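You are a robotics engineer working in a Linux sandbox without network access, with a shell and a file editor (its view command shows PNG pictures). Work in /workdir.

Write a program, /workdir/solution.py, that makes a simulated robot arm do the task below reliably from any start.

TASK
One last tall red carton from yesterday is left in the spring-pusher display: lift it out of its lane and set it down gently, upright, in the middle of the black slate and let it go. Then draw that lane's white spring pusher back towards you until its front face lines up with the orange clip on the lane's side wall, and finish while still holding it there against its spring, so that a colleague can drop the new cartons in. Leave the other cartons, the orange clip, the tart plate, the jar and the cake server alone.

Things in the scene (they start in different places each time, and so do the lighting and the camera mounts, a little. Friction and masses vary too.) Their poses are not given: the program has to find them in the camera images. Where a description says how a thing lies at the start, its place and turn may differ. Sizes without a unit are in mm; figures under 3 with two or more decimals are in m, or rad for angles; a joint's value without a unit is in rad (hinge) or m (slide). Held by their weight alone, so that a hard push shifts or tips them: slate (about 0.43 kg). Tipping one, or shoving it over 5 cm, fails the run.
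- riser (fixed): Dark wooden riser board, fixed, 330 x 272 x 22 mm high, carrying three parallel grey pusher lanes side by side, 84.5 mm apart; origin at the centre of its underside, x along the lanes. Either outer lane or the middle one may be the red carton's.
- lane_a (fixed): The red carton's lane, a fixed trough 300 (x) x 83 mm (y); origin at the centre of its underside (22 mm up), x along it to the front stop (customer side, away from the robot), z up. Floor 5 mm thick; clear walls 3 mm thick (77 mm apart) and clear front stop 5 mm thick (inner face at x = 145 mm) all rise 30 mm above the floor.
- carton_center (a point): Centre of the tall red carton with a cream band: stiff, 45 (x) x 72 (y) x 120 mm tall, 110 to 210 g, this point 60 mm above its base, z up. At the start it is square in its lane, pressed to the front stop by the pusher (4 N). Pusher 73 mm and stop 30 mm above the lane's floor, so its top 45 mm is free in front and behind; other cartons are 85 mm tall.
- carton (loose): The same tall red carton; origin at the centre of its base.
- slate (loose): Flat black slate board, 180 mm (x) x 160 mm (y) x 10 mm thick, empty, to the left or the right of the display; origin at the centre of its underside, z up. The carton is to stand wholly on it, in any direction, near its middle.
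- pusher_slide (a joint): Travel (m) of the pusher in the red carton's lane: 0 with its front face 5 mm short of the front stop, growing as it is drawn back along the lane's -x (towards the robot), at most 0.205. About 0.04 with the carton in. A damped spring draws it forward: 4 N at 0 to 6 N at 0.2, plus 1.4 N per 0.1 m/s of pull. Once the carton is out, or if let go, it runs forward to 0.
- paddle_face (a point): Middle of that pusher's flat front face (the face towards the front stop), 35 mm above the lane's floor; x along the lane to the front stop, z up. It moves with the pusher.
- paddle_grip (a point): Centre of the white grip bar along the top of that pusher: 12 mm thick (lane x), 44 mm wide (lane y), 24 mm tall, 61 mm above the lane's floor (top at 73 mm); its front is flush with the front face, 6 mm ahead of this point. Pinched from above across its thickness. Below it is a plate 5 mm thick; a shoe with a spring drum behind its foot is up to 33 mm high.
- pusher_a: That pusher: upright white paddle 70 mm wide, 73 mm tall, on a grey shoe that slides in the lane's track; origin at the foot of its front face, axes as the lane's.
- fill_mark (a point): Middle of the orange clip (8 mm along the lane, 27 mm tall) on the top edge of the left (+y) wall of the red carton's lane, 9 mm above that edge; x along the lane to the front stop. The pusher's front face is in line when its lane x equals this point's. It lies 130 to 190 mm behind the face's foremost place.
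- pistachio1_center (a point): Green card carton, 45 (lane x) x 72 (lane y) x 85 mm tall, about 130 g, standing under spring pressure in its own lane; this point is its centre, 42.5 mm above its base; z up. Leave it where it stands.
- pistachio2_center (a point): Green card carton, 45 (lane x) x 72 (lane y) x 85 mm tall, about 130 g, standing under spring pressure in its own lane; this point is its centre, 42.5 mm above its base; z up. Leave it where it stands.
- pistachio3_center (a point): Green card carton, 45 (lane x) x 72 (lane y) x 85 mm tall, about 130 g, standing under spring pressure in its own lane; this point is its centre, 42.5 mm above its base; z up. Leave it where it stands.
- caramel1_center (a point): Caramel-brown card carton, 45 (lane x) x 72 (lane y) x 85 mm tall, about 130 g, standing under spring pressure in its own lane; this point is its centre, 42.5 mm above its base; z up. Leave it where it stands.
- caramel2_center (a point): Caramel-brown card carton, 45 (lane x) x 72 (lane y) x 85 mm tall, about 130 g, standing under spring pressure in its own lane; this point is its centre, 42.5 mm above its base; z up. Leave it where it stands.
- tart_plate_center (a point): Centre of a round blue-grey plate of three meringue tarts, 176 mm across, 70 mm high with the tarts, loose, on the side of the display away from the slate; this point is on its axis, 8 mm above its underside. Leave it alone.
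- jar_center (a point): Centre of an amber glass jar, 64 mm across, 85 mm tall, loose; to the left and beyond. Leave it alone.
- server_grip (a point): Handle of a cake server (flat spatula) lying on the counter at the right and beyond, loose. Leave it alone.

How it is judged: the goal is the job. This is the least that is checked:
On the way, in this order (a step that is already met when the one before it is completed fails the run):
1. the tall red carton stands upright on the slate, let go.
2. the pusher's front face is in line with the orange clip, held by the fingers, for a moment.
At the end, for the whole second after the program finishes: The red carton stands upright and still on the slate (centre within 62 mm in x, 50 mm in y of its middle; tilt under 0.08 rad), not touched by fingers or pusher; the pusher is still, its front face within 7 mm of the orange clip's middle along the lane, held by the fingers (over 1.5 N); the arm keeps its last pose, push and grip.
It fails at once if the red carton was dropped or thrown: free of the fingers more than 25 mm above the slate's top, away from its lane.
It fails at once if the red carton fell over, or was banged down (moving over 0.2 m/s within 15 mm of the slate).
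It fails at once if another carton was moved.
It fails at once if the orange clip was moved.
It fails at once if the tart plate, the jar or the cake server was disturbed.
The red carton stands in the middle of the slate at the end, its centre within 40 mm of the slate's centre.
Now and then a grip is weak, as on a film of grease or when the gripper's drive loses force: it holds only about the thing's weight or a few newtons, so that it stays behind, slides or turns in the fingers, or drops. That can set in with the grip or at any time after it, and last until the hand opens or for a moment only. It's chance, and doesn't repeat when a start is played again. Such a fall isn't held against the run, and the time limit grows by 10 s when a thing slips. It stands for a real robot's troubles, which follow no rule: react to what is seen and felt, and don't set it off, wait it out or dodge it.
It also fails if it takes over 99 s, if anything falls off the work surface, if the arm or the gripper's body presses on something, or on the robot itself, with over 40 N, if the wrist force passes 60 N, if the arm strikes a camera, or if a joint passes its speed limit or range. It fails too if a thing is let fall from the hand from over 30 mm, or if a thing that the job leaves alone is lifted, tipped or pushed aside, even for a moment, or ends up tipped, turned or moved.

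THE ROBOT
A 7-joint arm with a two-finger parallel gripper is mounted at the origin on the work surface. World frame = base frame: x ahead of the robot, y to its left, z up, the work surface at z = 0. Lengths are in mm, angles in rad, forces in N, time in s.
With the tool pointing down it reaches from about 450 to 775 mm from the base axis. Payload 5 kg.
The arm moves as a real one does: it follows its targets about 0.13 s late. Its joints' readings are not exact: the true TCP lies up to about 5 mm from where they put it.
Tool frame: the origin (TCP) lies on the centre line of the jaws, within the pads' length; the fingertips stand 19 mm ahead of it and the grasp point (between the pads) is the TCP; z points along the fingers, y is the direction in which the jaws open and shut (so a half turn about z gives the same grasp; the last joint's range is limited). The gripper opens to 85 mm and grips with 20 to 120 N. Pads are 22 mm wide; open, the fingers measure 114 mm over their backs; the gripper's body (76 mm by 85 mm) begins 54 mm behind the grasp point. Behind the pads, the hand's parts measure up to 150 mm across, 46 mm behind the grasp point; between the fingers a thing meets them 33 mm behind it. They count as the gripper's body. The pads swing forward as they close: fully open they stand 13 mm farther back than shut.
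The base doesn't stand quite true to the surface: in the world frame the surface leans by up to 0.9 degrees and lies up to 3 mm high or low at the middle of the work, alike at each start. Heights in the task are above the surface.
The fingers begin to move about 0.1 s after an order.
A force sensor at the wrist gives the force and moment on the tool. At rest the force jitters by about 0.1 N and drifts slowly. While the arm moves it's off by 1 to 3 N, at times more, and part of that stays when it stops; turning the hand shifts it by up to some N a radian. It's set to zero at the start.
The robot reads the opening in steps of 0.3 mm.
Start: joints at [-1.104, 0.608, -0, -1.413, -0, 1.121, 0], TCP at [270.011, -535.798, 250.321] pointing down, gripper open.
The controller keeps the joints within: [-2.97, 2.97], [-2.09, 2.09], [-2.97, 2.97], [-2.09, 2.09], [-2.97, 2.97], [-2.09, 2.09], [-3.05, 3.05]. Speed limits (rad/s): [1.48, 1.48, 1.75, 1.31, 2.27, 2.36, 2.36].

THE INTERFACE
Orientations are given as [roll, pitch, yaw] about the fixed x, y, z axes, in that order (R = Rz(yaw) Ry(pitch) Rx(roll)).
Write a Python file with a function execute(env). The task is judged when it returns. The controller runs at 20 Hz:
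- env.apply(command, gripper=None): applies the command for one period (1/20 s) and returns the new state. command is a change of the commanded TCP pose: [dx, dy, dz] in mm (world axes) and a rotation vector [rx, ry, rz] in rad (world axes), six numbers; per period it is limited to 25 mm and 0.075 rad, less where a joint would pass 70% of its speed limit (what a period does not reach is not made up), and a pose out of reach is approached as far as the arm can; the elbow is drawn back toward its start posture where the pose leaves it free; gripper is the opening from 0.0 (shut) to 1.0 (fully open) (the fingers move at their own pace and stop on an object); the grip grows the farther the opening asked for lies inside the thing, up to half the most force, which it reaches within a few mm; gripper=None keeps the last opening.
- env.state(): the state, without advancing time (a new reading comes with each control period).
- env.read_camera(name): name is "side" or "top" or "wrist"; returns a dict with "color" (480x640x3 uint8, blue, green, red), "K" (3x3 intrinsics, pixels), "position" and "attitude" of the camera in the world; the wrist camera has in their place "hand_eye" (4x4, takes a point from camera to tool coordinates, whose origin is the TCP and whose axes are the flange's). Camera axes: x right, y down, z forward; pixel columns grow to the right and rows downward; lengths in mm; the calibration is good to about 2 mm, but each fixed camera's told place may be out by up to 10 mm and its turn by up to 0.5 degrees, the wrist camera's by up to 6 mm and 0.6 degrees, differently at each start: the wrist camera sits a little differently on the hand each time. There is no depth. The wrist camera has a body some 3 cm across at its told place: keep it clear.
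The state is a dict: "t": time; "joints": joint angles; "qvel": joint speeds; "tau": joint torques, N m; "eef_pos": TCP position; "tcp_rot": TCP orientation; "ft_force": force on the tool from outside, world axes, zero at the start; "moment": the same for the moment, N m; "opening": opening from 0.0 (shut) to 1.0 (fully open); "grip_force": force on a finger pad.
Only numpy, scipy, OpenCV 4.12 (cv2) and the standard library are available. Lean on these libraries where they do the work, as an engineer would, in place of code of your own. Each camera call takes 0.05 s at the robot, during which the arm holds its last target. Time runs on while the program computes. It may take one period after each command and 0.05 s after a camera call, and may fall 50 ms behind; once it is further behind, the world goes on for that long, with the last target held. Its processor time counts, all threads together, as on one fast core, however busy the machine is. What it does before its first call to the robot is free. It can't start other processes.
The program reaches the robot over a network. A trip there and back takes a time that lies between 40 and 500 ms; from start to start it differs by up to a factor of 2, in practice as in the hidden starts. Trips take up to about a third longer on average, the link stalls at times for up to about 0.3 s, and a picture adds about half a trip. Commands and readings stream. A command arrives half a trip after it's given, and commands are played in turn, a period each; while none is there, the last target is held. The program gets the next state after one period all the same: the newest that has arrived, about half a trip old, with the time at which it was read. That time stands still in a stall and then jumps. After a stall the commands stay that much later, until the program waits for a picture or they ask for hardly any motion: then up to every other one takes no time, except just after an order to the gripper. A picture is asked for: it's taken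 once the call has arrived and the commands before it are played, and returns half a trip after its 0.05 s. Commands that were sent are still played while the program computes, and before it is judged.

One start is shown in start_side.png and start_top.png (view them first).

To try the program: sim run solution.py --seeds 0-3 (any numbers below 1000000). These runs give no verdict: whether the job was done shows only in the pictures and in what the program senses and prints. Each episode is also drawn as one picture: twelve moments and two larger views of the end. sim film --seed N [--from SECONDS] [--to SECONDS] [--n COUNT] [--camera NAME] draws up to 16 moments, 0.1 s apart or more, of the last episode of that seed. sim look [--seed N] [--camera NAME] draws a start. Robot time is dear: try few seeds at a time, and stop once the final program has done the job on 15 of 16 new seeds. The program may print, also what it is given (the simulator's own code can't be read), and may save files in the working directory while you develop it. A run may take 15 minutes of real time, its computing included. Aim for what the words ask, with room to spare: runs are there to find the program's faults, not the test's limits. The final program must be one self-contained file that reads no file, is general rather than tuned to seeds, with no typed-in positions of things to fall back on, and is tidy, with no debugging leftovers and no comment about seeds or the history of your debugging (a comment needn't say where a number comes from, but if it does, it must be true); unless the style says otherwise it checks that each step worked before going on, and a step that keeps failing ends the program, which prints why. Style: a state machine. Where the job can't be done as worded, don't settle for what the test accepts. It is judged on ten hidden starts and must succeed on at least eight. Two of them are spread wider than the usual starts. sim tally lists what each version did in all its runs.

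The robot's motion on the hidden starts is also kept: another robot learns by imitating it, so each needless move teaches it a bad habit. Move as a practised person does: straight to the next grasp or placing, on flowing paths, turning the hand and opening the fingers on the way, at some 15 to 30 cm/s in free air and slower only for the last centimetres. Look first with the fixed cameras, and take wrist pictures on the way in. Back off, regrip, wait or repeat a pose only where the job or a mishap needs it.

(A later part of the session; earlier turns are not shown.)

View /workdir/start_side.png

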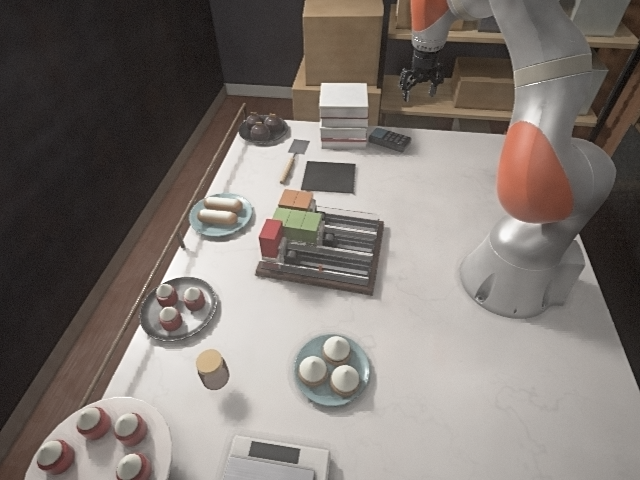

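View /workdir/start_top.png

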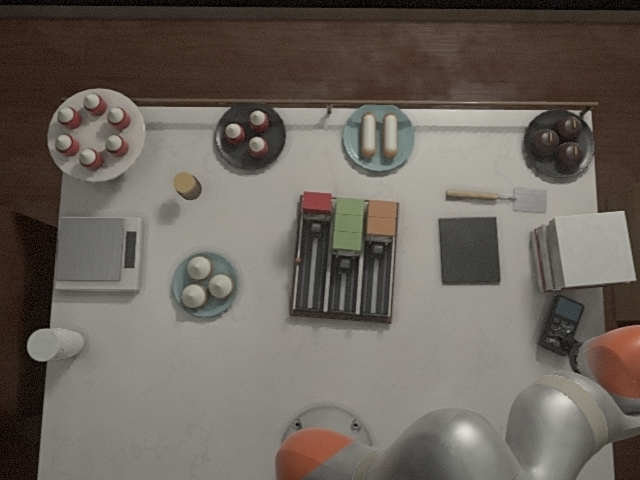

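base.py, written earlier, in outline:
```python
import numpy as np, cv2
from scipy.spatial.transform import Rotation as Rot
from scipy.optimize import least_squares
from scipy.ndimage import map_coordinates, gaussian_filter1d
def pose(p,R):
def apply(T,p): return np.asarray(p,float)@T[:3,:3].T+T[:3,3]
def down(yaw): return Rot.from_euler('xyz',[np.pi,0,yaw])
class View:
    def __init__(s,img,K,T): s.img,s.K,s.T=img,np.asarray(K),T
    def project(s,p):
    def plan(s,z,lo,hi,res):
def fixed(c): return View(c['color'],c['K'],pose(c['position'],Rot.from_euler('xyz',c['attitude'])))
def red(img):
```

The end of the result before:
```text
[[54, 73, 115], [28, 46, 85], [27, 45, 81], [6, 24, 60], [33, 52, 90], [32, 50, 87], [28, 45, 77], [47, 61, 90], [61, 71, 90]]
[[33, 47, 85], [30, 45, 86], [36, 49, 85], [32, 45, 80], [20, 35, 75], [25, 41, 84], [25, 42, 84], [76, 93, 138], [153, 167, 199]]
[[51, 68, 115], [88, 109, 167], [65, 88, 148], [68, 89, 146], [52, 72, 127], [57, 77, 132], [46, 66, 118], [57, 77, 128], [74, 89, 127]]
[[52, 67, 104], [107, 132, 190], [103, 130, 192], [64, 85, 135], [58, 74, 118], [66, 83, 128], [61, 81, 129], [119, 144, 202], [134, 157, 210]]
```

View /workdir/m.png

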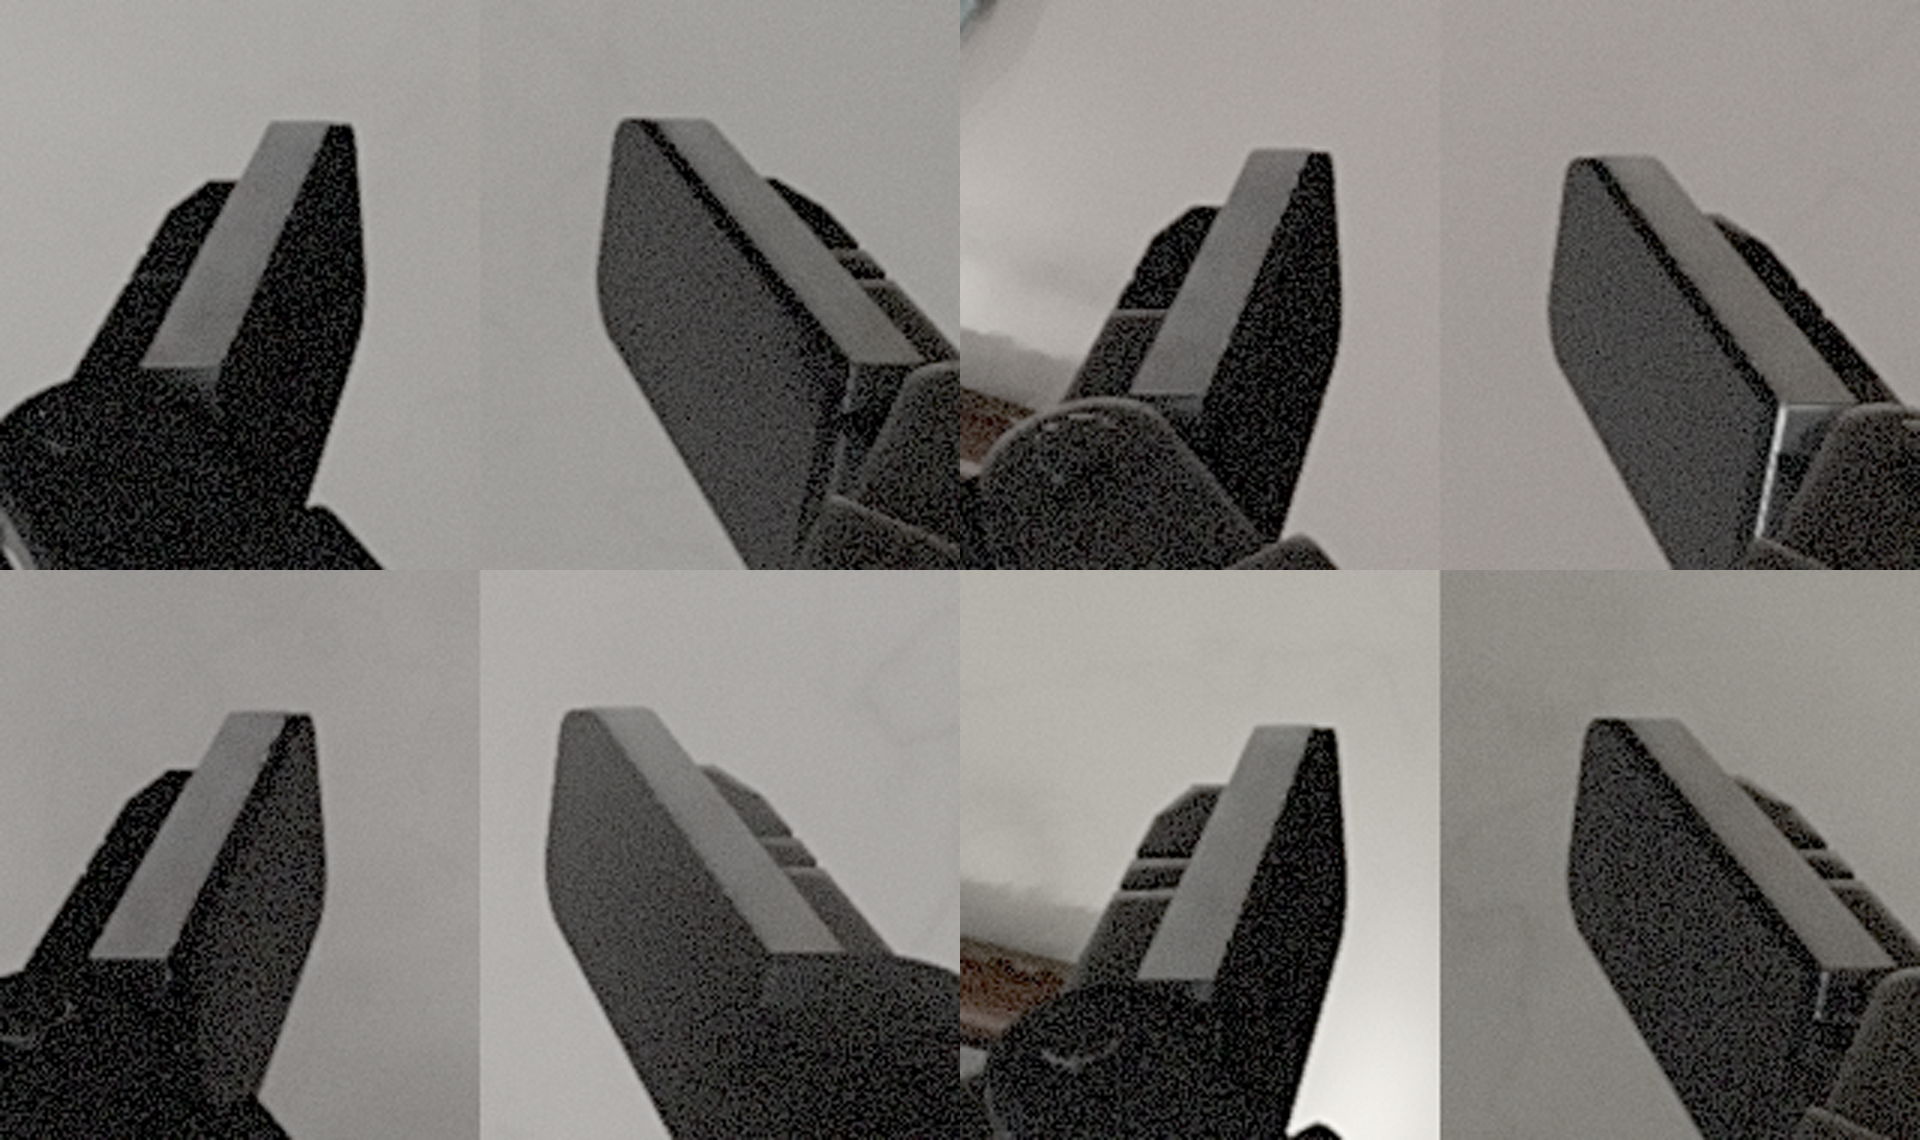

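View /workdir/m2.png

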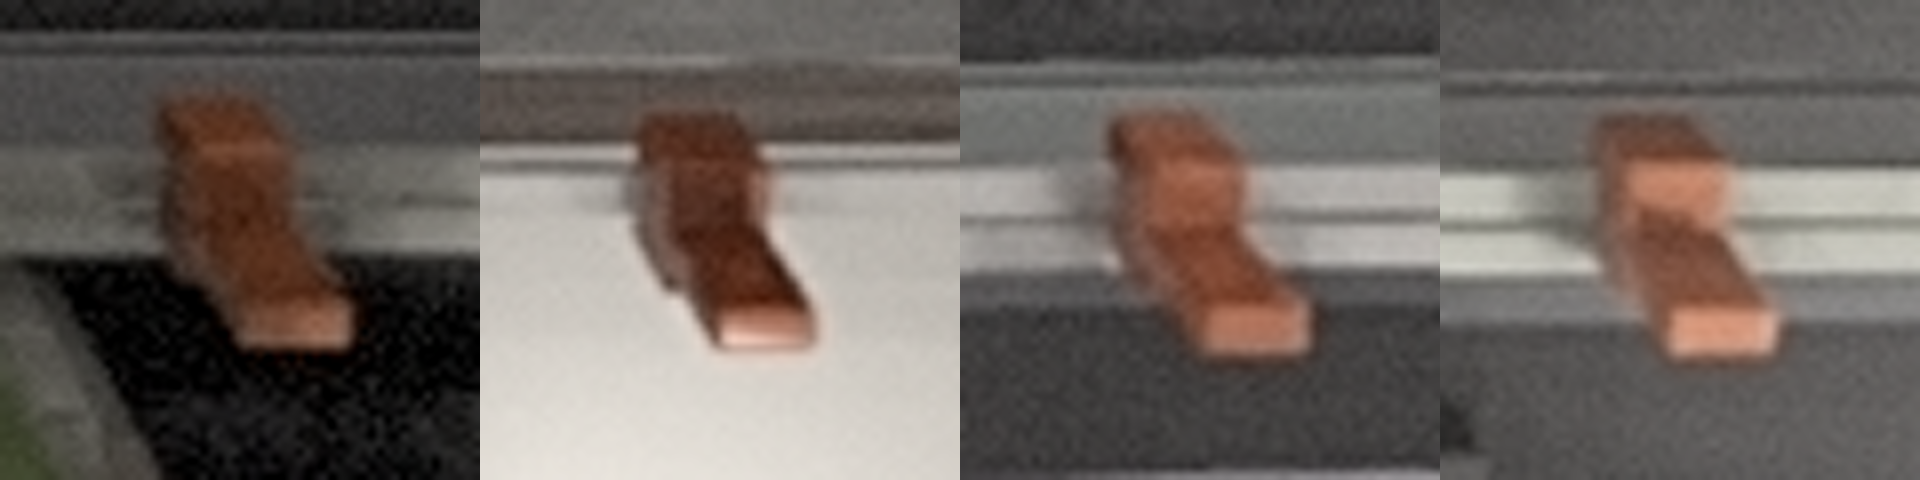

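```bash
cd /workdir; cat > vis.py <<'E'
from base import *
def fit_edges(feature, edges, x0, sigma, reaches, floor):
    """edges(x): (n,2,2) pixel segments with the high side of `feature` on their right hand"""
    x=np.array(x0,float); x0=x.copy(); sigma=np.asarray(sigma,float)
    for reach in reaches:
        seg=edges(x); d=seg[:,1]-seg[:,0]; L=np.linalg.norm(d,axis=1)
        cnt=np.clip(L/5,2,25).astype(int)
        idx=np.repeat(np.arange(len(seg)),cnt); f=np.concatenate([(np.arange(c)+.5)/c for c in cnt])[:,None]
        p=seg[idx,0]+f*d[idx]; t=(d/L[:,None])[idx]; n=t[:,::-1]*[-1,1]
        s=np.arange(-reach-1,reach+1.1,0.5)
        q=p[:,None,None]+s[None,:,None,None]*n[:,None,None]+np.array([-1.5,0,1.5])[:,None]*t[:,None,None]
        prof=map_coordinates(feature,[q[...,1],q[...,0]],order=1,mode='nearest').mean(2)
        g=2*gaussian_filter1d(prof,2,axis=1,order=1,mode='nearest')
        k=g[:,1:-1].argmax(1)+1; r=np.arange(len(k))
        a,b,c=g[r,k-1],g[r,k],g[r,k+1]
        off=s[k]+0.25*(a-c)/np.minimum(a-2*b+c,-1e-6)
        ok=(b>floor)&(b>=a)&(b>=c)
        hit=(p+off[:,None]*n)[ok]; j=idx[ok]
        def miss(x):
            sg=edges(x); e=sg[:,1]-sg[:,0]; e/=np.linalg.norm(e,axis=1)[:,None]
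            w=hit-sg[j,0]
            return e[j,0]*w[:,1]-e[j,1]*w[:,0]
        w=np.ones(len(j))
        for _ in range(3):
            x=least_squares(lambda x:np.r_[w*miss(x),(x-x0)/sigma],x,x_scale=sigma,method='lm',max_nfev=30,xtol=1e-3,ftol=1e-3).x
            w=1/np.sqrt(1+(miss(x)/max(reach/5,.5))**2)
    fit_edges.dbg=(hit,edges(x),miss(x))
    return x,np.sum(abs(miss(x))<1.2)/len(p)
def shift(x): return pose(x[:3],Rot.from_rotvec(x[3:]))
def calibrate(w):
    grey=cv2.cvtColor(w['color'],cv2.COLOR_BGR2GRAY).astype(np.float32)
    dark=-60*np.log(cv2.GaussianBlur(grey,(0,0),0.7)+60)
    one=np.array([[(11,49,6),(11,44,6)],[(8,42.5,6),(-7,42.5,6)],[(-11,42.5,1),(-11,42.5,-16)]],float)
    seg=np.concatenate([one[:,::-1],one*[1,-1,1]])
    H=np.asarray(w['hand_eye'])
    def edges(x): return View(None,w['K'],H@shift(x)).project(seg)
    x,q=fit_edges(dark,edges,np.zeros(6),[4,4,4,.005,.005,.005],(30,12,4,2),1.0)
    return H@shift(x),x,q
def draw(im,k=2):
    im=cv2.resize(im,None,fx=k,fy=k,interpolation=cv2.INTER_CUBIC)
    hit,seg,m=fit_edges.dbg
    for a,b in seg: cv2.line(im,tuple(((a+.5)*k).astype(int)),tuple(((b+.5)*k).astype(int)),(0,255,0),1)
    for h in hit: cv2.circle(im,tuple(((h+.5)*k).astype(int)),1,(255,0,255),-1)
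    return im
def redness(img):
    b,g,r=cv2.split(img.astype(np.float32)); return r-2*g+b
def box(zlo,zhi): return np.array([(x,y,z) for x in(-22.5,22.5) for y in(-36,36) for z in(zlo,zhi)])
def outline(view,T,pts):
    h=cv2.convexHull(view.project(apply(T,pts)).astype(np.float32),returnPoints=False)[:,0]
    return np.stack([pts[h],pts[np.roll(h,-1)]],1)
E
cat > t1.py <<'E'
from vis import *
import pickle,glob,time
o=[];HE=[]
for f in sorted(glob.glob('data/start*')):
    d=pickle.load(open(f,'rb'));t=time.time();H,x,q=calibrate(d['wrist']);print(np.round(x[:3],2),np.degrees(x[3:]).round(2),q,time.time()-t,np.std(fit_edges.dbg[2]))
    o.append(draw(d['wrist']['color'])[600:]);HE.append(H)
cv2.imwrite('m.png',np.vstack(o))
o=[]
for H,f in ((HE[0],'data/look_546_-159.pk'),(HE[2],'data/look_654_136.pk')):
    d=pickle.load(open(f,'rb'));c,yaw,_,_=coarse(fixed(d['top']))
    for i in (1,3):
        w,s=d['w'][i];v=View(w['color'],w['K'],pose(s['eef_pos'],Rot.from_euler('xyz',s['tcp_rot']))@H)
        T=pose(np.r_[c,27],Rot.from_euler('z',yaw))
        seg=outline(v,T,box(70,120))
        seg=seg[seg[:,:,2].max(1)>100]
        x,q=fit_edges(redness(v.img),lambda x:v.project(apply(T@shift(x),seg)),np.zeros(6),[20,20,5,.01,.01,.02],(45,15,4,2),4)
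        print((T@shift(x))[:3,3].round(2),np.degrees(x[3:]).round(2),q,c)
        o.append(draw(v.img)[200:900,200:800])
cv2.imwrite('m2.png',np.hstack(o))
E
python3 t1.py
```

View /workdir/m.png

View /workdir/m2.png

```text
[ 0.33 -0.12  2.85] [0.01 0.09 0.14] 0.8604651162790697 0.029642105102539062 0.07686895972170361
[-0.05 -3.76 -1.24] [ 0.03 -0.12 -0.24] 0.8604651162790697 0.022980451583862305 0.8927639915361686
[ 4.32 -2.13  0.83] [0.03 0.13 0.12] 0.8571428571428571 0.02684497833251953 0.0880210623455295
[-1.37 -3.15  1.12] [0.04 0.16 0.32] 0.8604651162790697 0.022327184677124023 0.13684529395472952
[ 553.08 -147.82   27.62] [-0.2  -0.23 -0.14] 0.8548387096774194 [ 546.97729988 -159.29032258]
[ 552.   -148.35   29.1 ] [-0.3  -0.09  0.01] 1.0 [ 546.97729988 -159.29032258]
[669.71 127.91  27.34] [-0.26 -0.13  0.21] 1.0 [654.33613445 136.68277311]
[669.68 127.71  28.22] [-0.19 -0.46  0.36] 1.0 [654.33613445 136.68277311]
```

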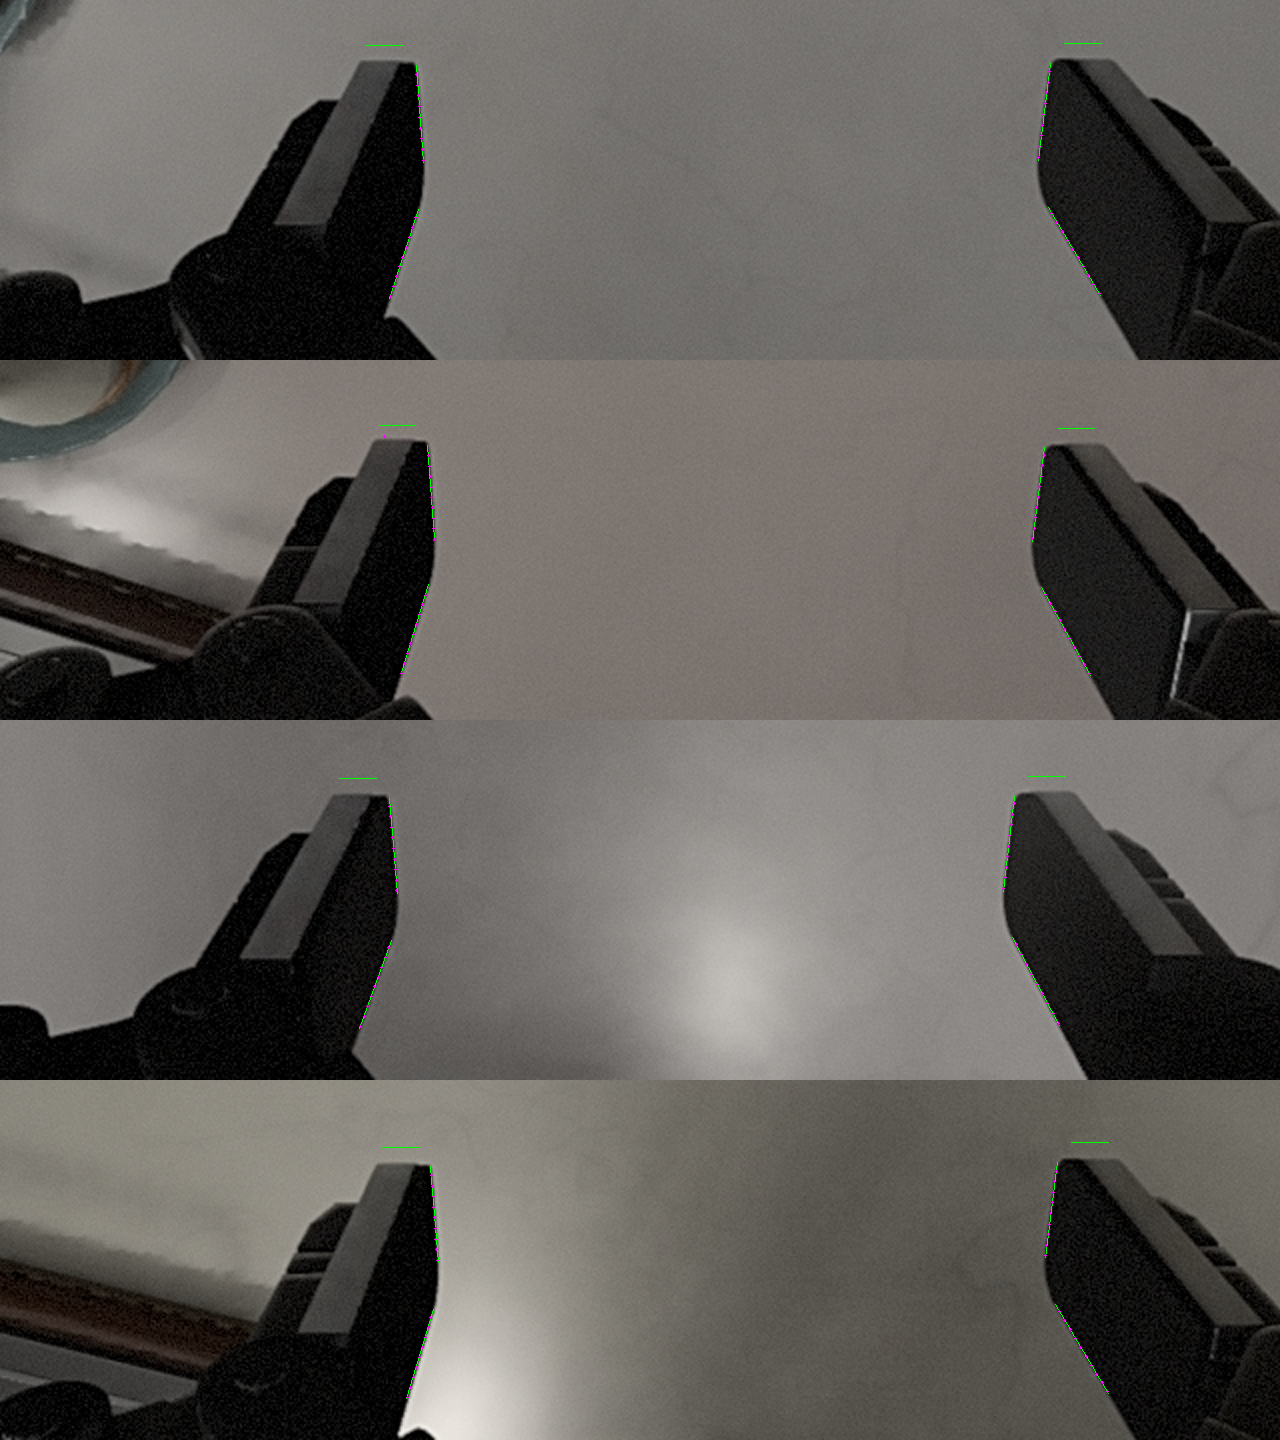

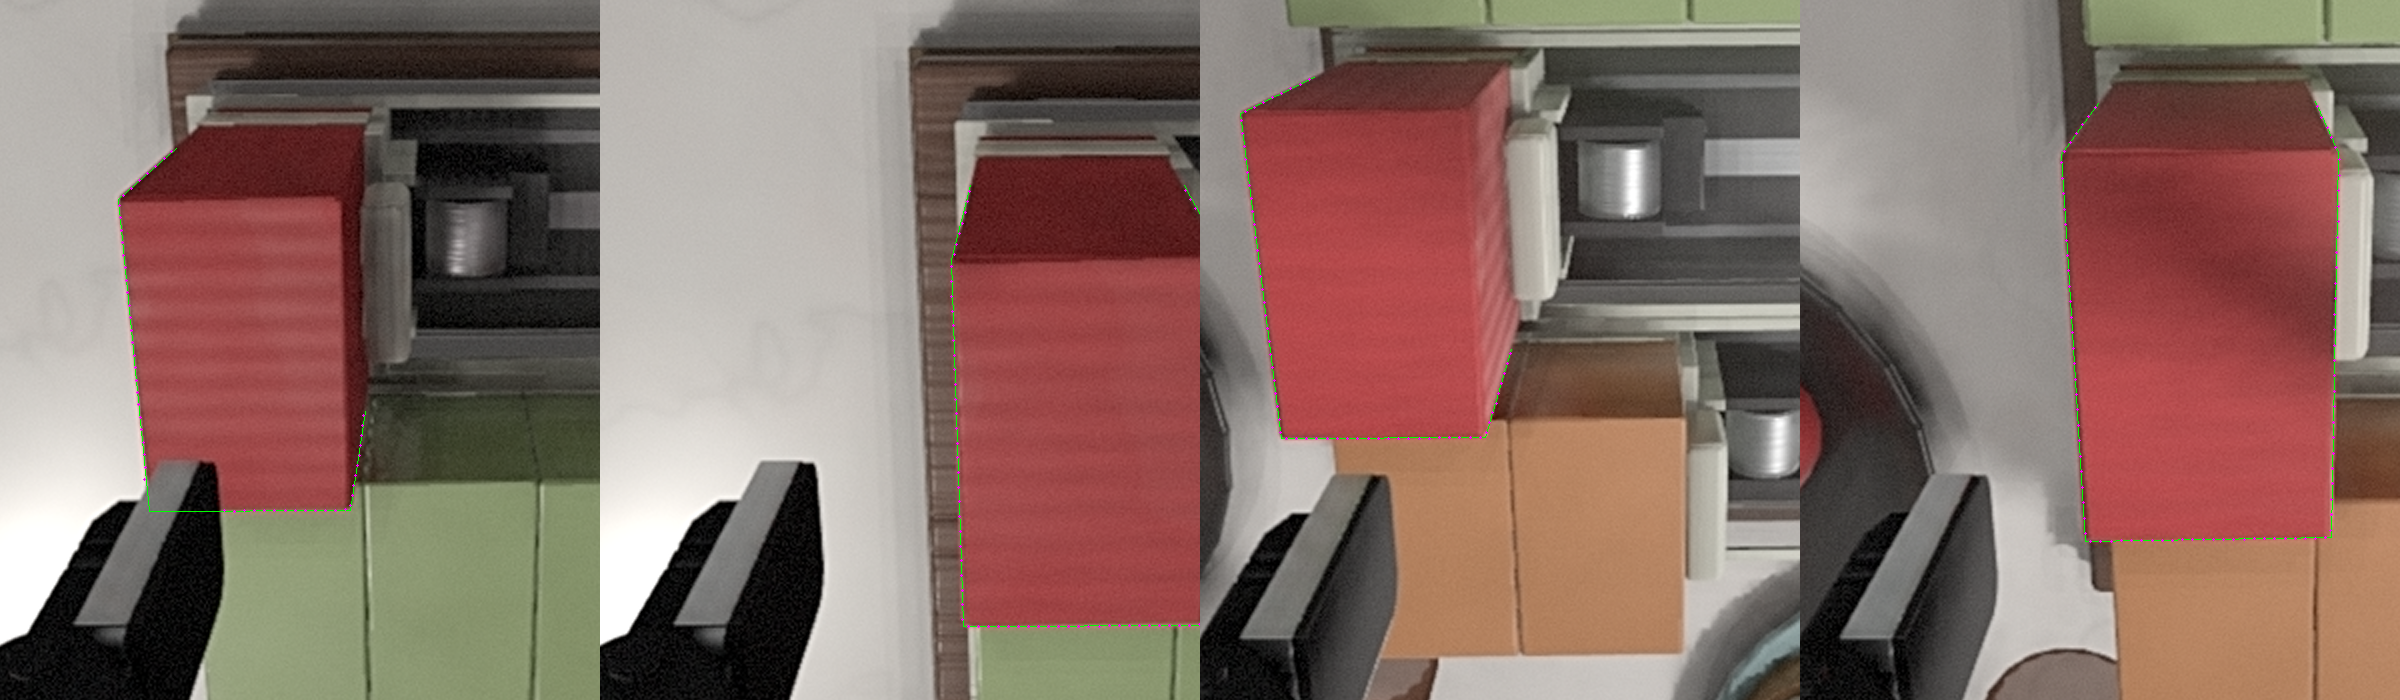

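```bash
cd /workdir; cat > solution.py <<'E'
"""Move the red carton from its pusher lane to the slate, then hold the pusher back at the clip.

Lengths are in mm, angles in rad, forces in N.  The "lane frame" has the lane's axes and its
origin where the centre of the red carton's base is at the start.
"""
from collections import namedtuple

import cv2
import numpy as np
from scipy.ndimage import gaussian_filter1d, map_coordinates
from scipy.optimize import least_squares
from scipy.spatial.transform import Rotation

PERIOD = 0.05
UP = np.array([0.0, 0.0, 1.0])
FULL_OPENING = 85.0

CARTON = np.array([45.0, 72.0, 120.0])
SLATE = np.array([180.0, 160.0, 10.0])
LANE_FLOOR = 27.0                           # above the counter
BAR = np.array([11.5, 0.0, 61.0])           # grip bar of the pusher at rest, lane frame
BAR_THICKNESS = 12.0
FACE_AT_REST = BAR[0] + BAR_THICKNESS / 2
CLIP_Y, CLIP_Z = 40.0, 37.0                 # centre of the clip's bulk, lane frame
CLIP_TRAVEL = (130.0, 190.0)

GRASP_HEIGHT = 99.0                         # TCP above the carton's base
CARRY_HEIGHT = 222.0                        # TCP above the lane's floor
FAST, NEAR = 260.0, 110.0                   # mm/s
ATTEMPTS = 4


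class Failure(Exception):
    """A step cannot be completed."""


# ---------------------------------------------------------------- geometry

def pose(position, rotation=None):
    T = np.eye(4)
    T[:3, 3] = position
    if rotation is not None:
        T[:3, :3] = rotation.as_matrix()
    return T


def nudge(x):
    """The pose given by a translation and a rotation vector."""
    return pose(x[:3], Rotation.from_rotvec(x[3:]))


def transform(T, points):
    return np.asarray(points, float) @ T[:3, :3].T + T[:3, 3]


def turn(yaw):
    return Rotation.from_euler("z", yaw)


def yaw_of(T):
    return np.arctan2(T[1, 0], T[0, 0])


def jaws_along(yaw):
    """Hand pointing down, jaws opening along `yaw`, camera on the right of that direction."""
    return Rotation.from_euler("xyz", [np.pi, 0.0, yaw - np.pi / 2])


def box_corners(size, bottom=0.0):
    return np.array([(x, y, z) for x in (-size[0] / 2, size[0] / 2)
                     for y in (-size[1] / 2, size[1] / 2) for z in (bottom, size[2])])


# ---------------------------------------------------------------- vision

class View:
    """A picture with its intrinsics and the camera's pose."""

    def __init__(self, image, K, T):
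        self.image, self.K, self.T = image, np.asarray(K), T
        self.P = self.K @ np.linalg.inv(T)[:3]

    def project(self, points):
        h = points @ self.P[:, :3].T + self.P[:, 3]
        return h[..., :2] / h[..., 2:]

    def plan(self, frame, low, high, z, step):
        """The picture as it falls on the plane `z` of `frame`: rows along x, columns along y."""
        grid = np.array([[0, step, low[0]], [step, 0, low[1]], [0, 0, z], [0, 0, 1.0]])
        size = int((high[1] - low[1]) / step), int((high[0] - low[0]) / step)
        return cv2.warpPerspective(self.image, self.P @ frame @ grid, size,
                                   flags=cv2.INTER_LINEAR | cv2.WARP_INVERSE_MAP,
                                   borderMode=cv2.BORDER_REPLICATE)

    def outline(self, T, corners):
        """The edges of a convex body at pose T that make up its silhouette."""
        pixels = self.project(transform(T, corners)).astype(np.float32)
        hull = cv2.convexHull(pixels, returnPoints=False)[:, 0]
        return np.stack([corners[hull], corners[np.roll(hull, -1)]], axis=1)


def grey(image):
    return cv2.cvtColor(image, cv2.COLOR_BGR2GRAY).astype(np.float32)


def darkness(image):
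    return -60 * np.log(cv2.GaussianBlur(grey(image), (0, 0), 0.7) + 60)


def redness(image):
    b, g, r = cv2.split(image.astype(np.float32))
    return r - 2 * g + b


def red_mask(image):
    b, g, r = cv2.split(cv2.GaussianBlur(image, (3, 3), 0).astype(np.float32) + 4)
    return ((r > 1.7 * g) & (r > 1.5 * b) & (g - b < 0.18 * (r - b)) & (r > 40)).astype(np.uint8)


def fit_edges(feature, segments, sigma, reaches, contrast, start=None):
    """Fit parameters x (prior: zero, spread `sigma`) so that segments(x) lie on steps of `feature`.

    segments(x) gives pixel segments (n, 2, 2) with the feature's high side on their right.  Each
    round searches `reach` pixels across them.  Returns x and the share of the edges that matched.
    """
    sigma = np.asarray(sigma, float)
    x = np.zeros(len(sigma)) if start is None else start
    for reach in reaches:
        ends = segments(x)
        span = ends[:, 1] - ends[:, 0]
        length = np.linalg.norm(span, axis=1)
        counts = np.clip(length / 5, 2, 25).astype(int)
        edge = np.repeat(np.arange(len(ends)), counts)
        share = np.concatenate([(np.arange(c) + 0.5) / c for c in counts])
        points = ends[edge, 0] + share[:, None] * span[edge]
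        along = (span / length[:, None])[edge]
        across = along[:, ::-1] * [-1, 1]

        offsets = np.arange(-reach - 1, reach + 1.1, 0.5)
        probe = (points[:, None, None] + offsets[:, None, None] * across[:, None, None]
                 + np.array([-1.5, 0, 1.5])[:, None] * along[:, None, None])
        profile = map_coordinates(feature, [probe[..., 1], probe[..., 0]], order=1, mode="nearest")
        slope = 2 * gaussian_filter1d(profile.mean(axis=2), 2, axis=1, order=1, mode="nearest")
        peak = slope[:, 1:-1].argmax(axis=1) + 1
        a, b, c = (slope[np.arange(len(peak)), peak + i] for i in (-1, 0, 1))
        found = (b > contrast) & (b >= a) & (b >= c)
        offset = offsets[peak] + 0.25 * (a - c) / np.minimum(a - 2 * b + c, -1e-6)
        hits, edge = (points + offset[:, None] * across)[found], edge[found]

        def misses(x):
            start_end = segments(x)[edge]
            d, w = start_end[:, 1] - start_end[:, 0], hits - start_end[:, 0]
            return (d[:, 0] * w[:, 1] - d[:, 1] * w[:, 0]) / np.linalg.norm(d, axis=1)

        weight = np.ones(len(edge))
        for _ in range(3):
            x = least_squares(lambda x: np.r_[weight * misses(x), x / sigma], x, x_scale=sigma,
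                              method="lm", max_nfev=30, xtol=1e-3, ftol=1e-3).x
            weight = 1 / np.hypot(1, misses(x) / max(reach / 5, 0.5))
    return x, np.sum(abs(misses(x)) < 1.2) / len(points)


def calibrate_hand_eye(shot):
    """Correct the wrist camera's told place by the outline of the fully open pads."""
    pad = np.array([[(9.4, 49, 4.4), (9.4, 44, 4.4)],
                    [(8, 42.5, 6), (-7, 42.5, 6)],
                    [(-11, 42.5, 1), (-11, 42.5, -16)]])
    pads = np.concatenate([pad[:, ::-1], pad * [1, -1, 1]])
    told = np.asarray(shot["hand_eye"])
    x, match = fit_edges(darkness(shot["color"]),
                         lambda x: View(None, shot["K"], told @ nudge(x)).project(pads),
                         [4, 4, 4, 0.005, 0.005, 0.005], (30, 12, 4, 2), 1.0)
    return told @ nudge(x) if match > 0.6 else None


WORK_LOW, WORK_HIGH = np.array([250.0, -620.0]), np.array([900.0, 620.0])


def spot_lane(view):
    """Rough lane frame from the top camera: the largest red patch and the lines around it."""
    mask = red_mask(view.plan(np.eye(4), WORK_LOW, WORK_HIGH, LANE_FLOOR + CARTON[2], 2))
    mask = cv2.morphologyEx(mask, cv2.MORPH_OPEN, np.ones((9, 9)))
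    count, _, stats, centres = cv2.connectedComponentsWithStats(mask)
    areas = stats[1:, cv2.CC_STAT_AREA] * 4 / (CARTON[0] * CARTON[1])
    if count < 2 or areas.max() < 0.5:
        return None
    centre = WORK_LOW + 2 * centres[1 + np.argmin(abs(areas - 1.05))][::-1]
    lanes = view.plan(np.eye(4), centre - [280, 130], centre + [30, 130], LANE_FLOOR + 30, 2)
    return pose([*centre, LANE_FLOOR], turn(line_direction(lanes)))


def line_direction(plan):
    """Main direction of the lines in a plan, within a quarter turn."""
    smooth = cv2.GaussianBlur(grey(plan), (0, 0), 1.5)
    gradient = cv2.Scharr(smooth, -1, 0, 1) + 1j * cv2.Scharr(smooth, -1, 1, 0)
    return float(np.angle(np.sum(gradient ** 4 / (abs(gradient) ** 2 + 1))) / 4)


def spot_slate(view):
    """Rough slate pose from the top camera: the dark patch closest to its rectangle."""
    plan = cv2.GaussianBlur(grey(view.plan(np.eye(4), WORK_LOW, WORK_HIGH, SLATE[2], 2)), (5, 5), 0)
    best, least = None, 0.25
    for level in range(30, 170, 10):
        mask = cv2.morphologyEx((plan < level).astype(np.uint8), cv2.MORPH_OPEN, np.ones((9, 9)))
        for contour in cv2.findContours(mask, cv2.RETR_LIST, cv2.CHAIN_APPROX_SIMPLE)[0]:
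            corners = WORK_LOW + 2 * cv2.boxPoints(cv2.minAreaRect(contour))[:, ::-1]
            short, long = sorted(np.diff(corners[:3], axis=0), key=np.linalg.norm)
            sides = np.linalg.norm([long, short], axis=1)
            error = (abs(sides / SLATE[:2] - 1).sum()
                     + 1 - 4 * cv2.contourArea(contour) / max(sides.prod(), 1))
            if error < least:
                least = error
                best = pose([*corners.mean(axis=0), 0], turn(np.arctan2(long[1], long[0])))
    return best


def fit_carton(view, guess, sigma, reaches=(45, 15)):
    """Pose of the carton from the silhouette of its red upper part, and how well that matched."""
    feature, corners = redness(view.image), box_corners(CARTON, bottom=60.0)
    x = np.zeros(6)
    for stage in (reaches, (6, 3, 2)):
        edges = view.outline(guess @ nudge(x), corners)
        edges = edges[edges[:, :, 2].max(axis=1) == CARTON[2]]
        x, match = fit_edges(feature, lambda x: view.project(transform(guess @ nudge(x), edges)),
                             sigma, stage, 3.0, x)
    return guess @ nudge(x), match


def find_clip(view, lane):
    """Lane x of the orange clip, or None."""
    low = np.array([FACE_AT_REST - CLIP_TRAVEL[1] - 18, CLIP_Y - 15])
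    high = np.array([FACE_AT_REST - CLIP_TRAVEL[0] + 14, CLIP_Y + 15])
    plan = cv2.GaussianBlur(view.plan(lane, low, high, CLIP_Z, 0.5), (0, 0), 1)
    b, g, r = cv2.split(plan.astype(np.float32))
    mask = ((r - g > 14) & (r > 1.35 * g) & (r > 1.55 * b)).astype(np.uint8)
    mask = cv2.morphologyEx(mask, cv2.MORPH_OPEN, np.ones((5, 5)))
    count, _, stats, centres = cv2.connectedComponentsWithStats(mask)
    fits = [i for i in range(1, count) if stats[i, cv2.CC_STAT_AREA] > 150
            and 12 <= stats[i, cv2.CC_STAT_HEIGHT] <= 44]
    if not fits:
        return None
    return low[0] + 0.5 * centres[max(fits, key=lambda i: stats[i, cv2.CC_STAT_AREA])][1]


# ---------------------------------------------------------------- motion

# One straight stretch of a path.  The next leg sets in when `blend` mm of this one are left.
Leg = namedtuple("Leg", "target speed blend rotation opening", defaults=(FAST, 0.0, None, None))


def progress(distance, speed):
    """Share of a leg covered in each period: an even speed with soft ends."""
    ramp = np.hanning(int(np.clip(min(speed / 25, 1.2 * np.sqrt(distance)), 2, 10)) + 2)[1:-1]
    cruise = np.ones(max(int(np.ceil(distance / speed / PERIOD)), 1))
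    shares = np.convolve(cruise, ramp)
    return shares / shares.sum()


class Arm:
    """Keeps the commanded pose and streams smooth paths to the robot."""

    TURN_RATE = 0.9

    def __init__(self, env):
        self.env = env
        self.state = env.state()
        self.position = np.array(self.state["eef_pos"], float)
        self.rotation = Rotation.from_euler("xyz", self.state["tcp_rot"])
        self.hand_eye = None

    @property
    def opening(self):
        return self.state["opening"] * FULL_OPENING

    @property
    def force(self):
        return np.asarray(self.state["ft_force"])

    @property
    def tool(self):
        return pose(self.state["eef_pos"], Rotation.from_euler("xyz", self.state["tcp_rot"]))

    def step(self, shift=(0, 0, 0), spin=(0, 0, 0), opening=None):
        gripper = None if opening is None else opening / FULL_OPENING
        self.state = self.env.apply(np.r_[shift, spin].astype(float), gripper)
        self.position = self.position + shift
        self.rotation = Rotation.from_rotvec(spin) * self.rotation

    def hold(self, periods):
        for _ in range(periods):
            self.step()

    def wait_for(self, condition, seconds):
        for _ in range(round(seconds / PERIOD)):
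            if condition():
                return True
            self.step()
        return condition()

    def follow(self, *legs, abort=None, trim=None):
        """Run through the legs; if abort() comes true, brake and return False.

        trim() gives an extra shift for each period.
        """
        steps, orders = np.zeros((0, 6)), {}
        position, rotation, begin = self.position, self.rotation, 0
        for leg in legs:
            aim = rotation if leg.rotation is None else leg.rotation
            change = np.r_[leg.target - position, (aim * rotation.inv()).as_rotvec()]
            distance = max(np.linalg.norm(change[:3]),
                           np.linalg.norm(change[3:]) * leg.speed / self.TURN_RATE)
            shares = progress(distance, leg.speed)
            steps = np.pad(steps, ((0, max(begin + len(shares) - len(steps), 0)), (0, 0)))
            steps[begin:begin + len(shares)] += shares[:, None] * change
            if leg.opening is not None:
                orders[begin] = leg.opening
            begin += 1 + int(np.argmax(distance * (1 - np.cumsum(shares)) <= leg.blend + 1e-6))
            position, rotation = leg.target, aim
        for i, change in enumerate(steps):
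            self.step(change[:3] + (trim() if trim else 0), change[3:], orders.get(i))
            if abort and abort():
                for share in (0.7, 0.4, 0.15):
                    self.step(share * change[:3], share * change[3:])
                return False
        return True

    def look(self, name="wrist", settle=3):
        self.hold(settle)
        shot = self.env.read_camera(name)
        self.state = self.env.state()
        if name == "wrist":
            return View(shot["color"], shot["K"], self.tool @ self.hand_eye)
        attitude = Rotation.from_euler("xyz", shot["attitude"])
        return View(shot["color"], shot["K"], pose(shot["position"], attitude))


# ---------------------------------------------------------------- the job
E
cp solution.py lib.py
cat > exp.py <<'E'
def job(env):
    arm=Arm(env)
    top=arm.look('top',0); lane0=spot_lane(top); slate=spot_slate(top)
    arm.hand_eye=calibrate_hand_eye(env.read_camera('wrist'))
    arm.follow(Leg(transform(lane0,[-35,12,190]),rotation=jaws_along(yaw_of(lane0))))
    v=arm.look(); T,q=fit_carton(v,lane0,[20,20,5,.008,.008,.02])
    dy=line_direction(v.plan(T,[-180,-30],[-85,30],5,.5))
    lane=pose(T[:3,3],turn(yaw_of(T)+dy)); clip=find_clip(v,lane)
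    print('lane',lane0[:3,3],T[:3,3],q,yaw_of(lane0),yaw_of(T),yaw_of(lane),'clip',clip)
    R=jaws_along(yaw_of(lane)); L=lambda *p:transform(lane,p)
    arm.follow(Leg(L(-1,0,155),FAST,20,R,72),Leg(L(-1,0,GRASP_HEIGHT),NEAR))
    arm.step(opening=39); arm.hold(20); arm.look()
    s=slate[:3,3]+np.r_[(lane-lane0)[:2,3],0]; g=s+UP*(10+GRASP_HEIGHT)
    over=np.r_[s[:2],L(0,0,CARRY_HEIGHT)[2]]
    arm.follow(Leg(L(-1,0,CARRY_HEIGHT),180,25),Leg(over,FAST,70),Leg(g+UP*40))
    arm.look()
    arm.follow(Leg(g+UP*8,NEAR)); arm.hold(10); f0=arm.force[2]
    for i in range(200):
        arm.step(-UP*.15)
        if arm.force[2]-f0>5: break
    arm.hold(12)
    arm.step(opening=72);arm.hold(12);arm.look()
    p=arm.position
    arm.follow(Leg(np.r_[p[:2],170],FAST,25),Leg(L(BAR[0]-1,0,143),FAST,15,None,40),Leg(L(BAR[0]-1,0,66),NEAR))
    arm.look()
    for o in (14,12,11.5,11,10.5,10): arm.step(opening=o);arm.hold(10)
    arm.follow(Leg(L(clip-6+40,0,66),70));arm.look()
    arm.follow(Leg(L(clip-6,0,66),70));arm.look();arm.hold(10)
E
cat > wrap.py <<'E'

import pickle as _pk, time as _tm
class _Env:
    def __init__(s,e): s.e=e; s.log=[]; s.pics=[]
    def state(s): return s.e.state()
    def apply(s,c,gripper=None):
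        r=s.e.apply(c,gripper); s.log.append((np.array(c),gripper,r)); return r
    def read_camera(s,n):
        r=s.e.read_camera(n); s.pics.append((n,r,s.e.state(),len(s.log))); return r
_main=globals().get('job') or execute
def execute(env):
    np.set_printoptions(precision=2,suppress=True)
    e=_Env(env)
    try: _main(e)
    finally:
        c=e.pics[0][1]['position']; n=f'/workdir/data/run_{c[0]:.0f}_{c[1]:.0f}_{c[2]:.0f}.pk'
        print(n); _pk.dump((e.log,e.pics),open(n,'wb'))
E
cat lib.py exp.py wrap.py > probe.py; sim run probe.py --seeds 1,3
```

```text
seed 1: ran (29.82 s)
  peaks (forces smoothed over 0.04 s; joint_speed as a share of its limit): {'wrist_N': 33.59, 'joint_speed': 0.4}
  printed:
    lane [654.34 136.68  27.  ] [669.77 128.1   27.67] 1.0 -0.027257120236754414 -0.024783471680163677 -0.026493980048141713 clip -130.5673469387755
    /workdir/data/run_305_7_1582.pk
seed 3: ran (29.32 s)
  peaks (forces smoothed over 0.04 s; joint_speed as a share of its limit): {'wrist_N': 47.62, 'joint_speed': 0.33}
  printed:
    lane [ 546.98 -159.29   27.  ] [ 553.35 -147.76   28.1 ] 0.9253731343283582 -0.02230831608176231 -0.02311521161394267 -0.02559346028650253 clip -133.2944640753828
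    /workdir/data/run_332_5_1592.pk
seed 1 drawn, picture: /workdir/pics/film_10_1.png
seed 3 drawn, picture: /workdir/pics/film_10_3.png
2 run
```

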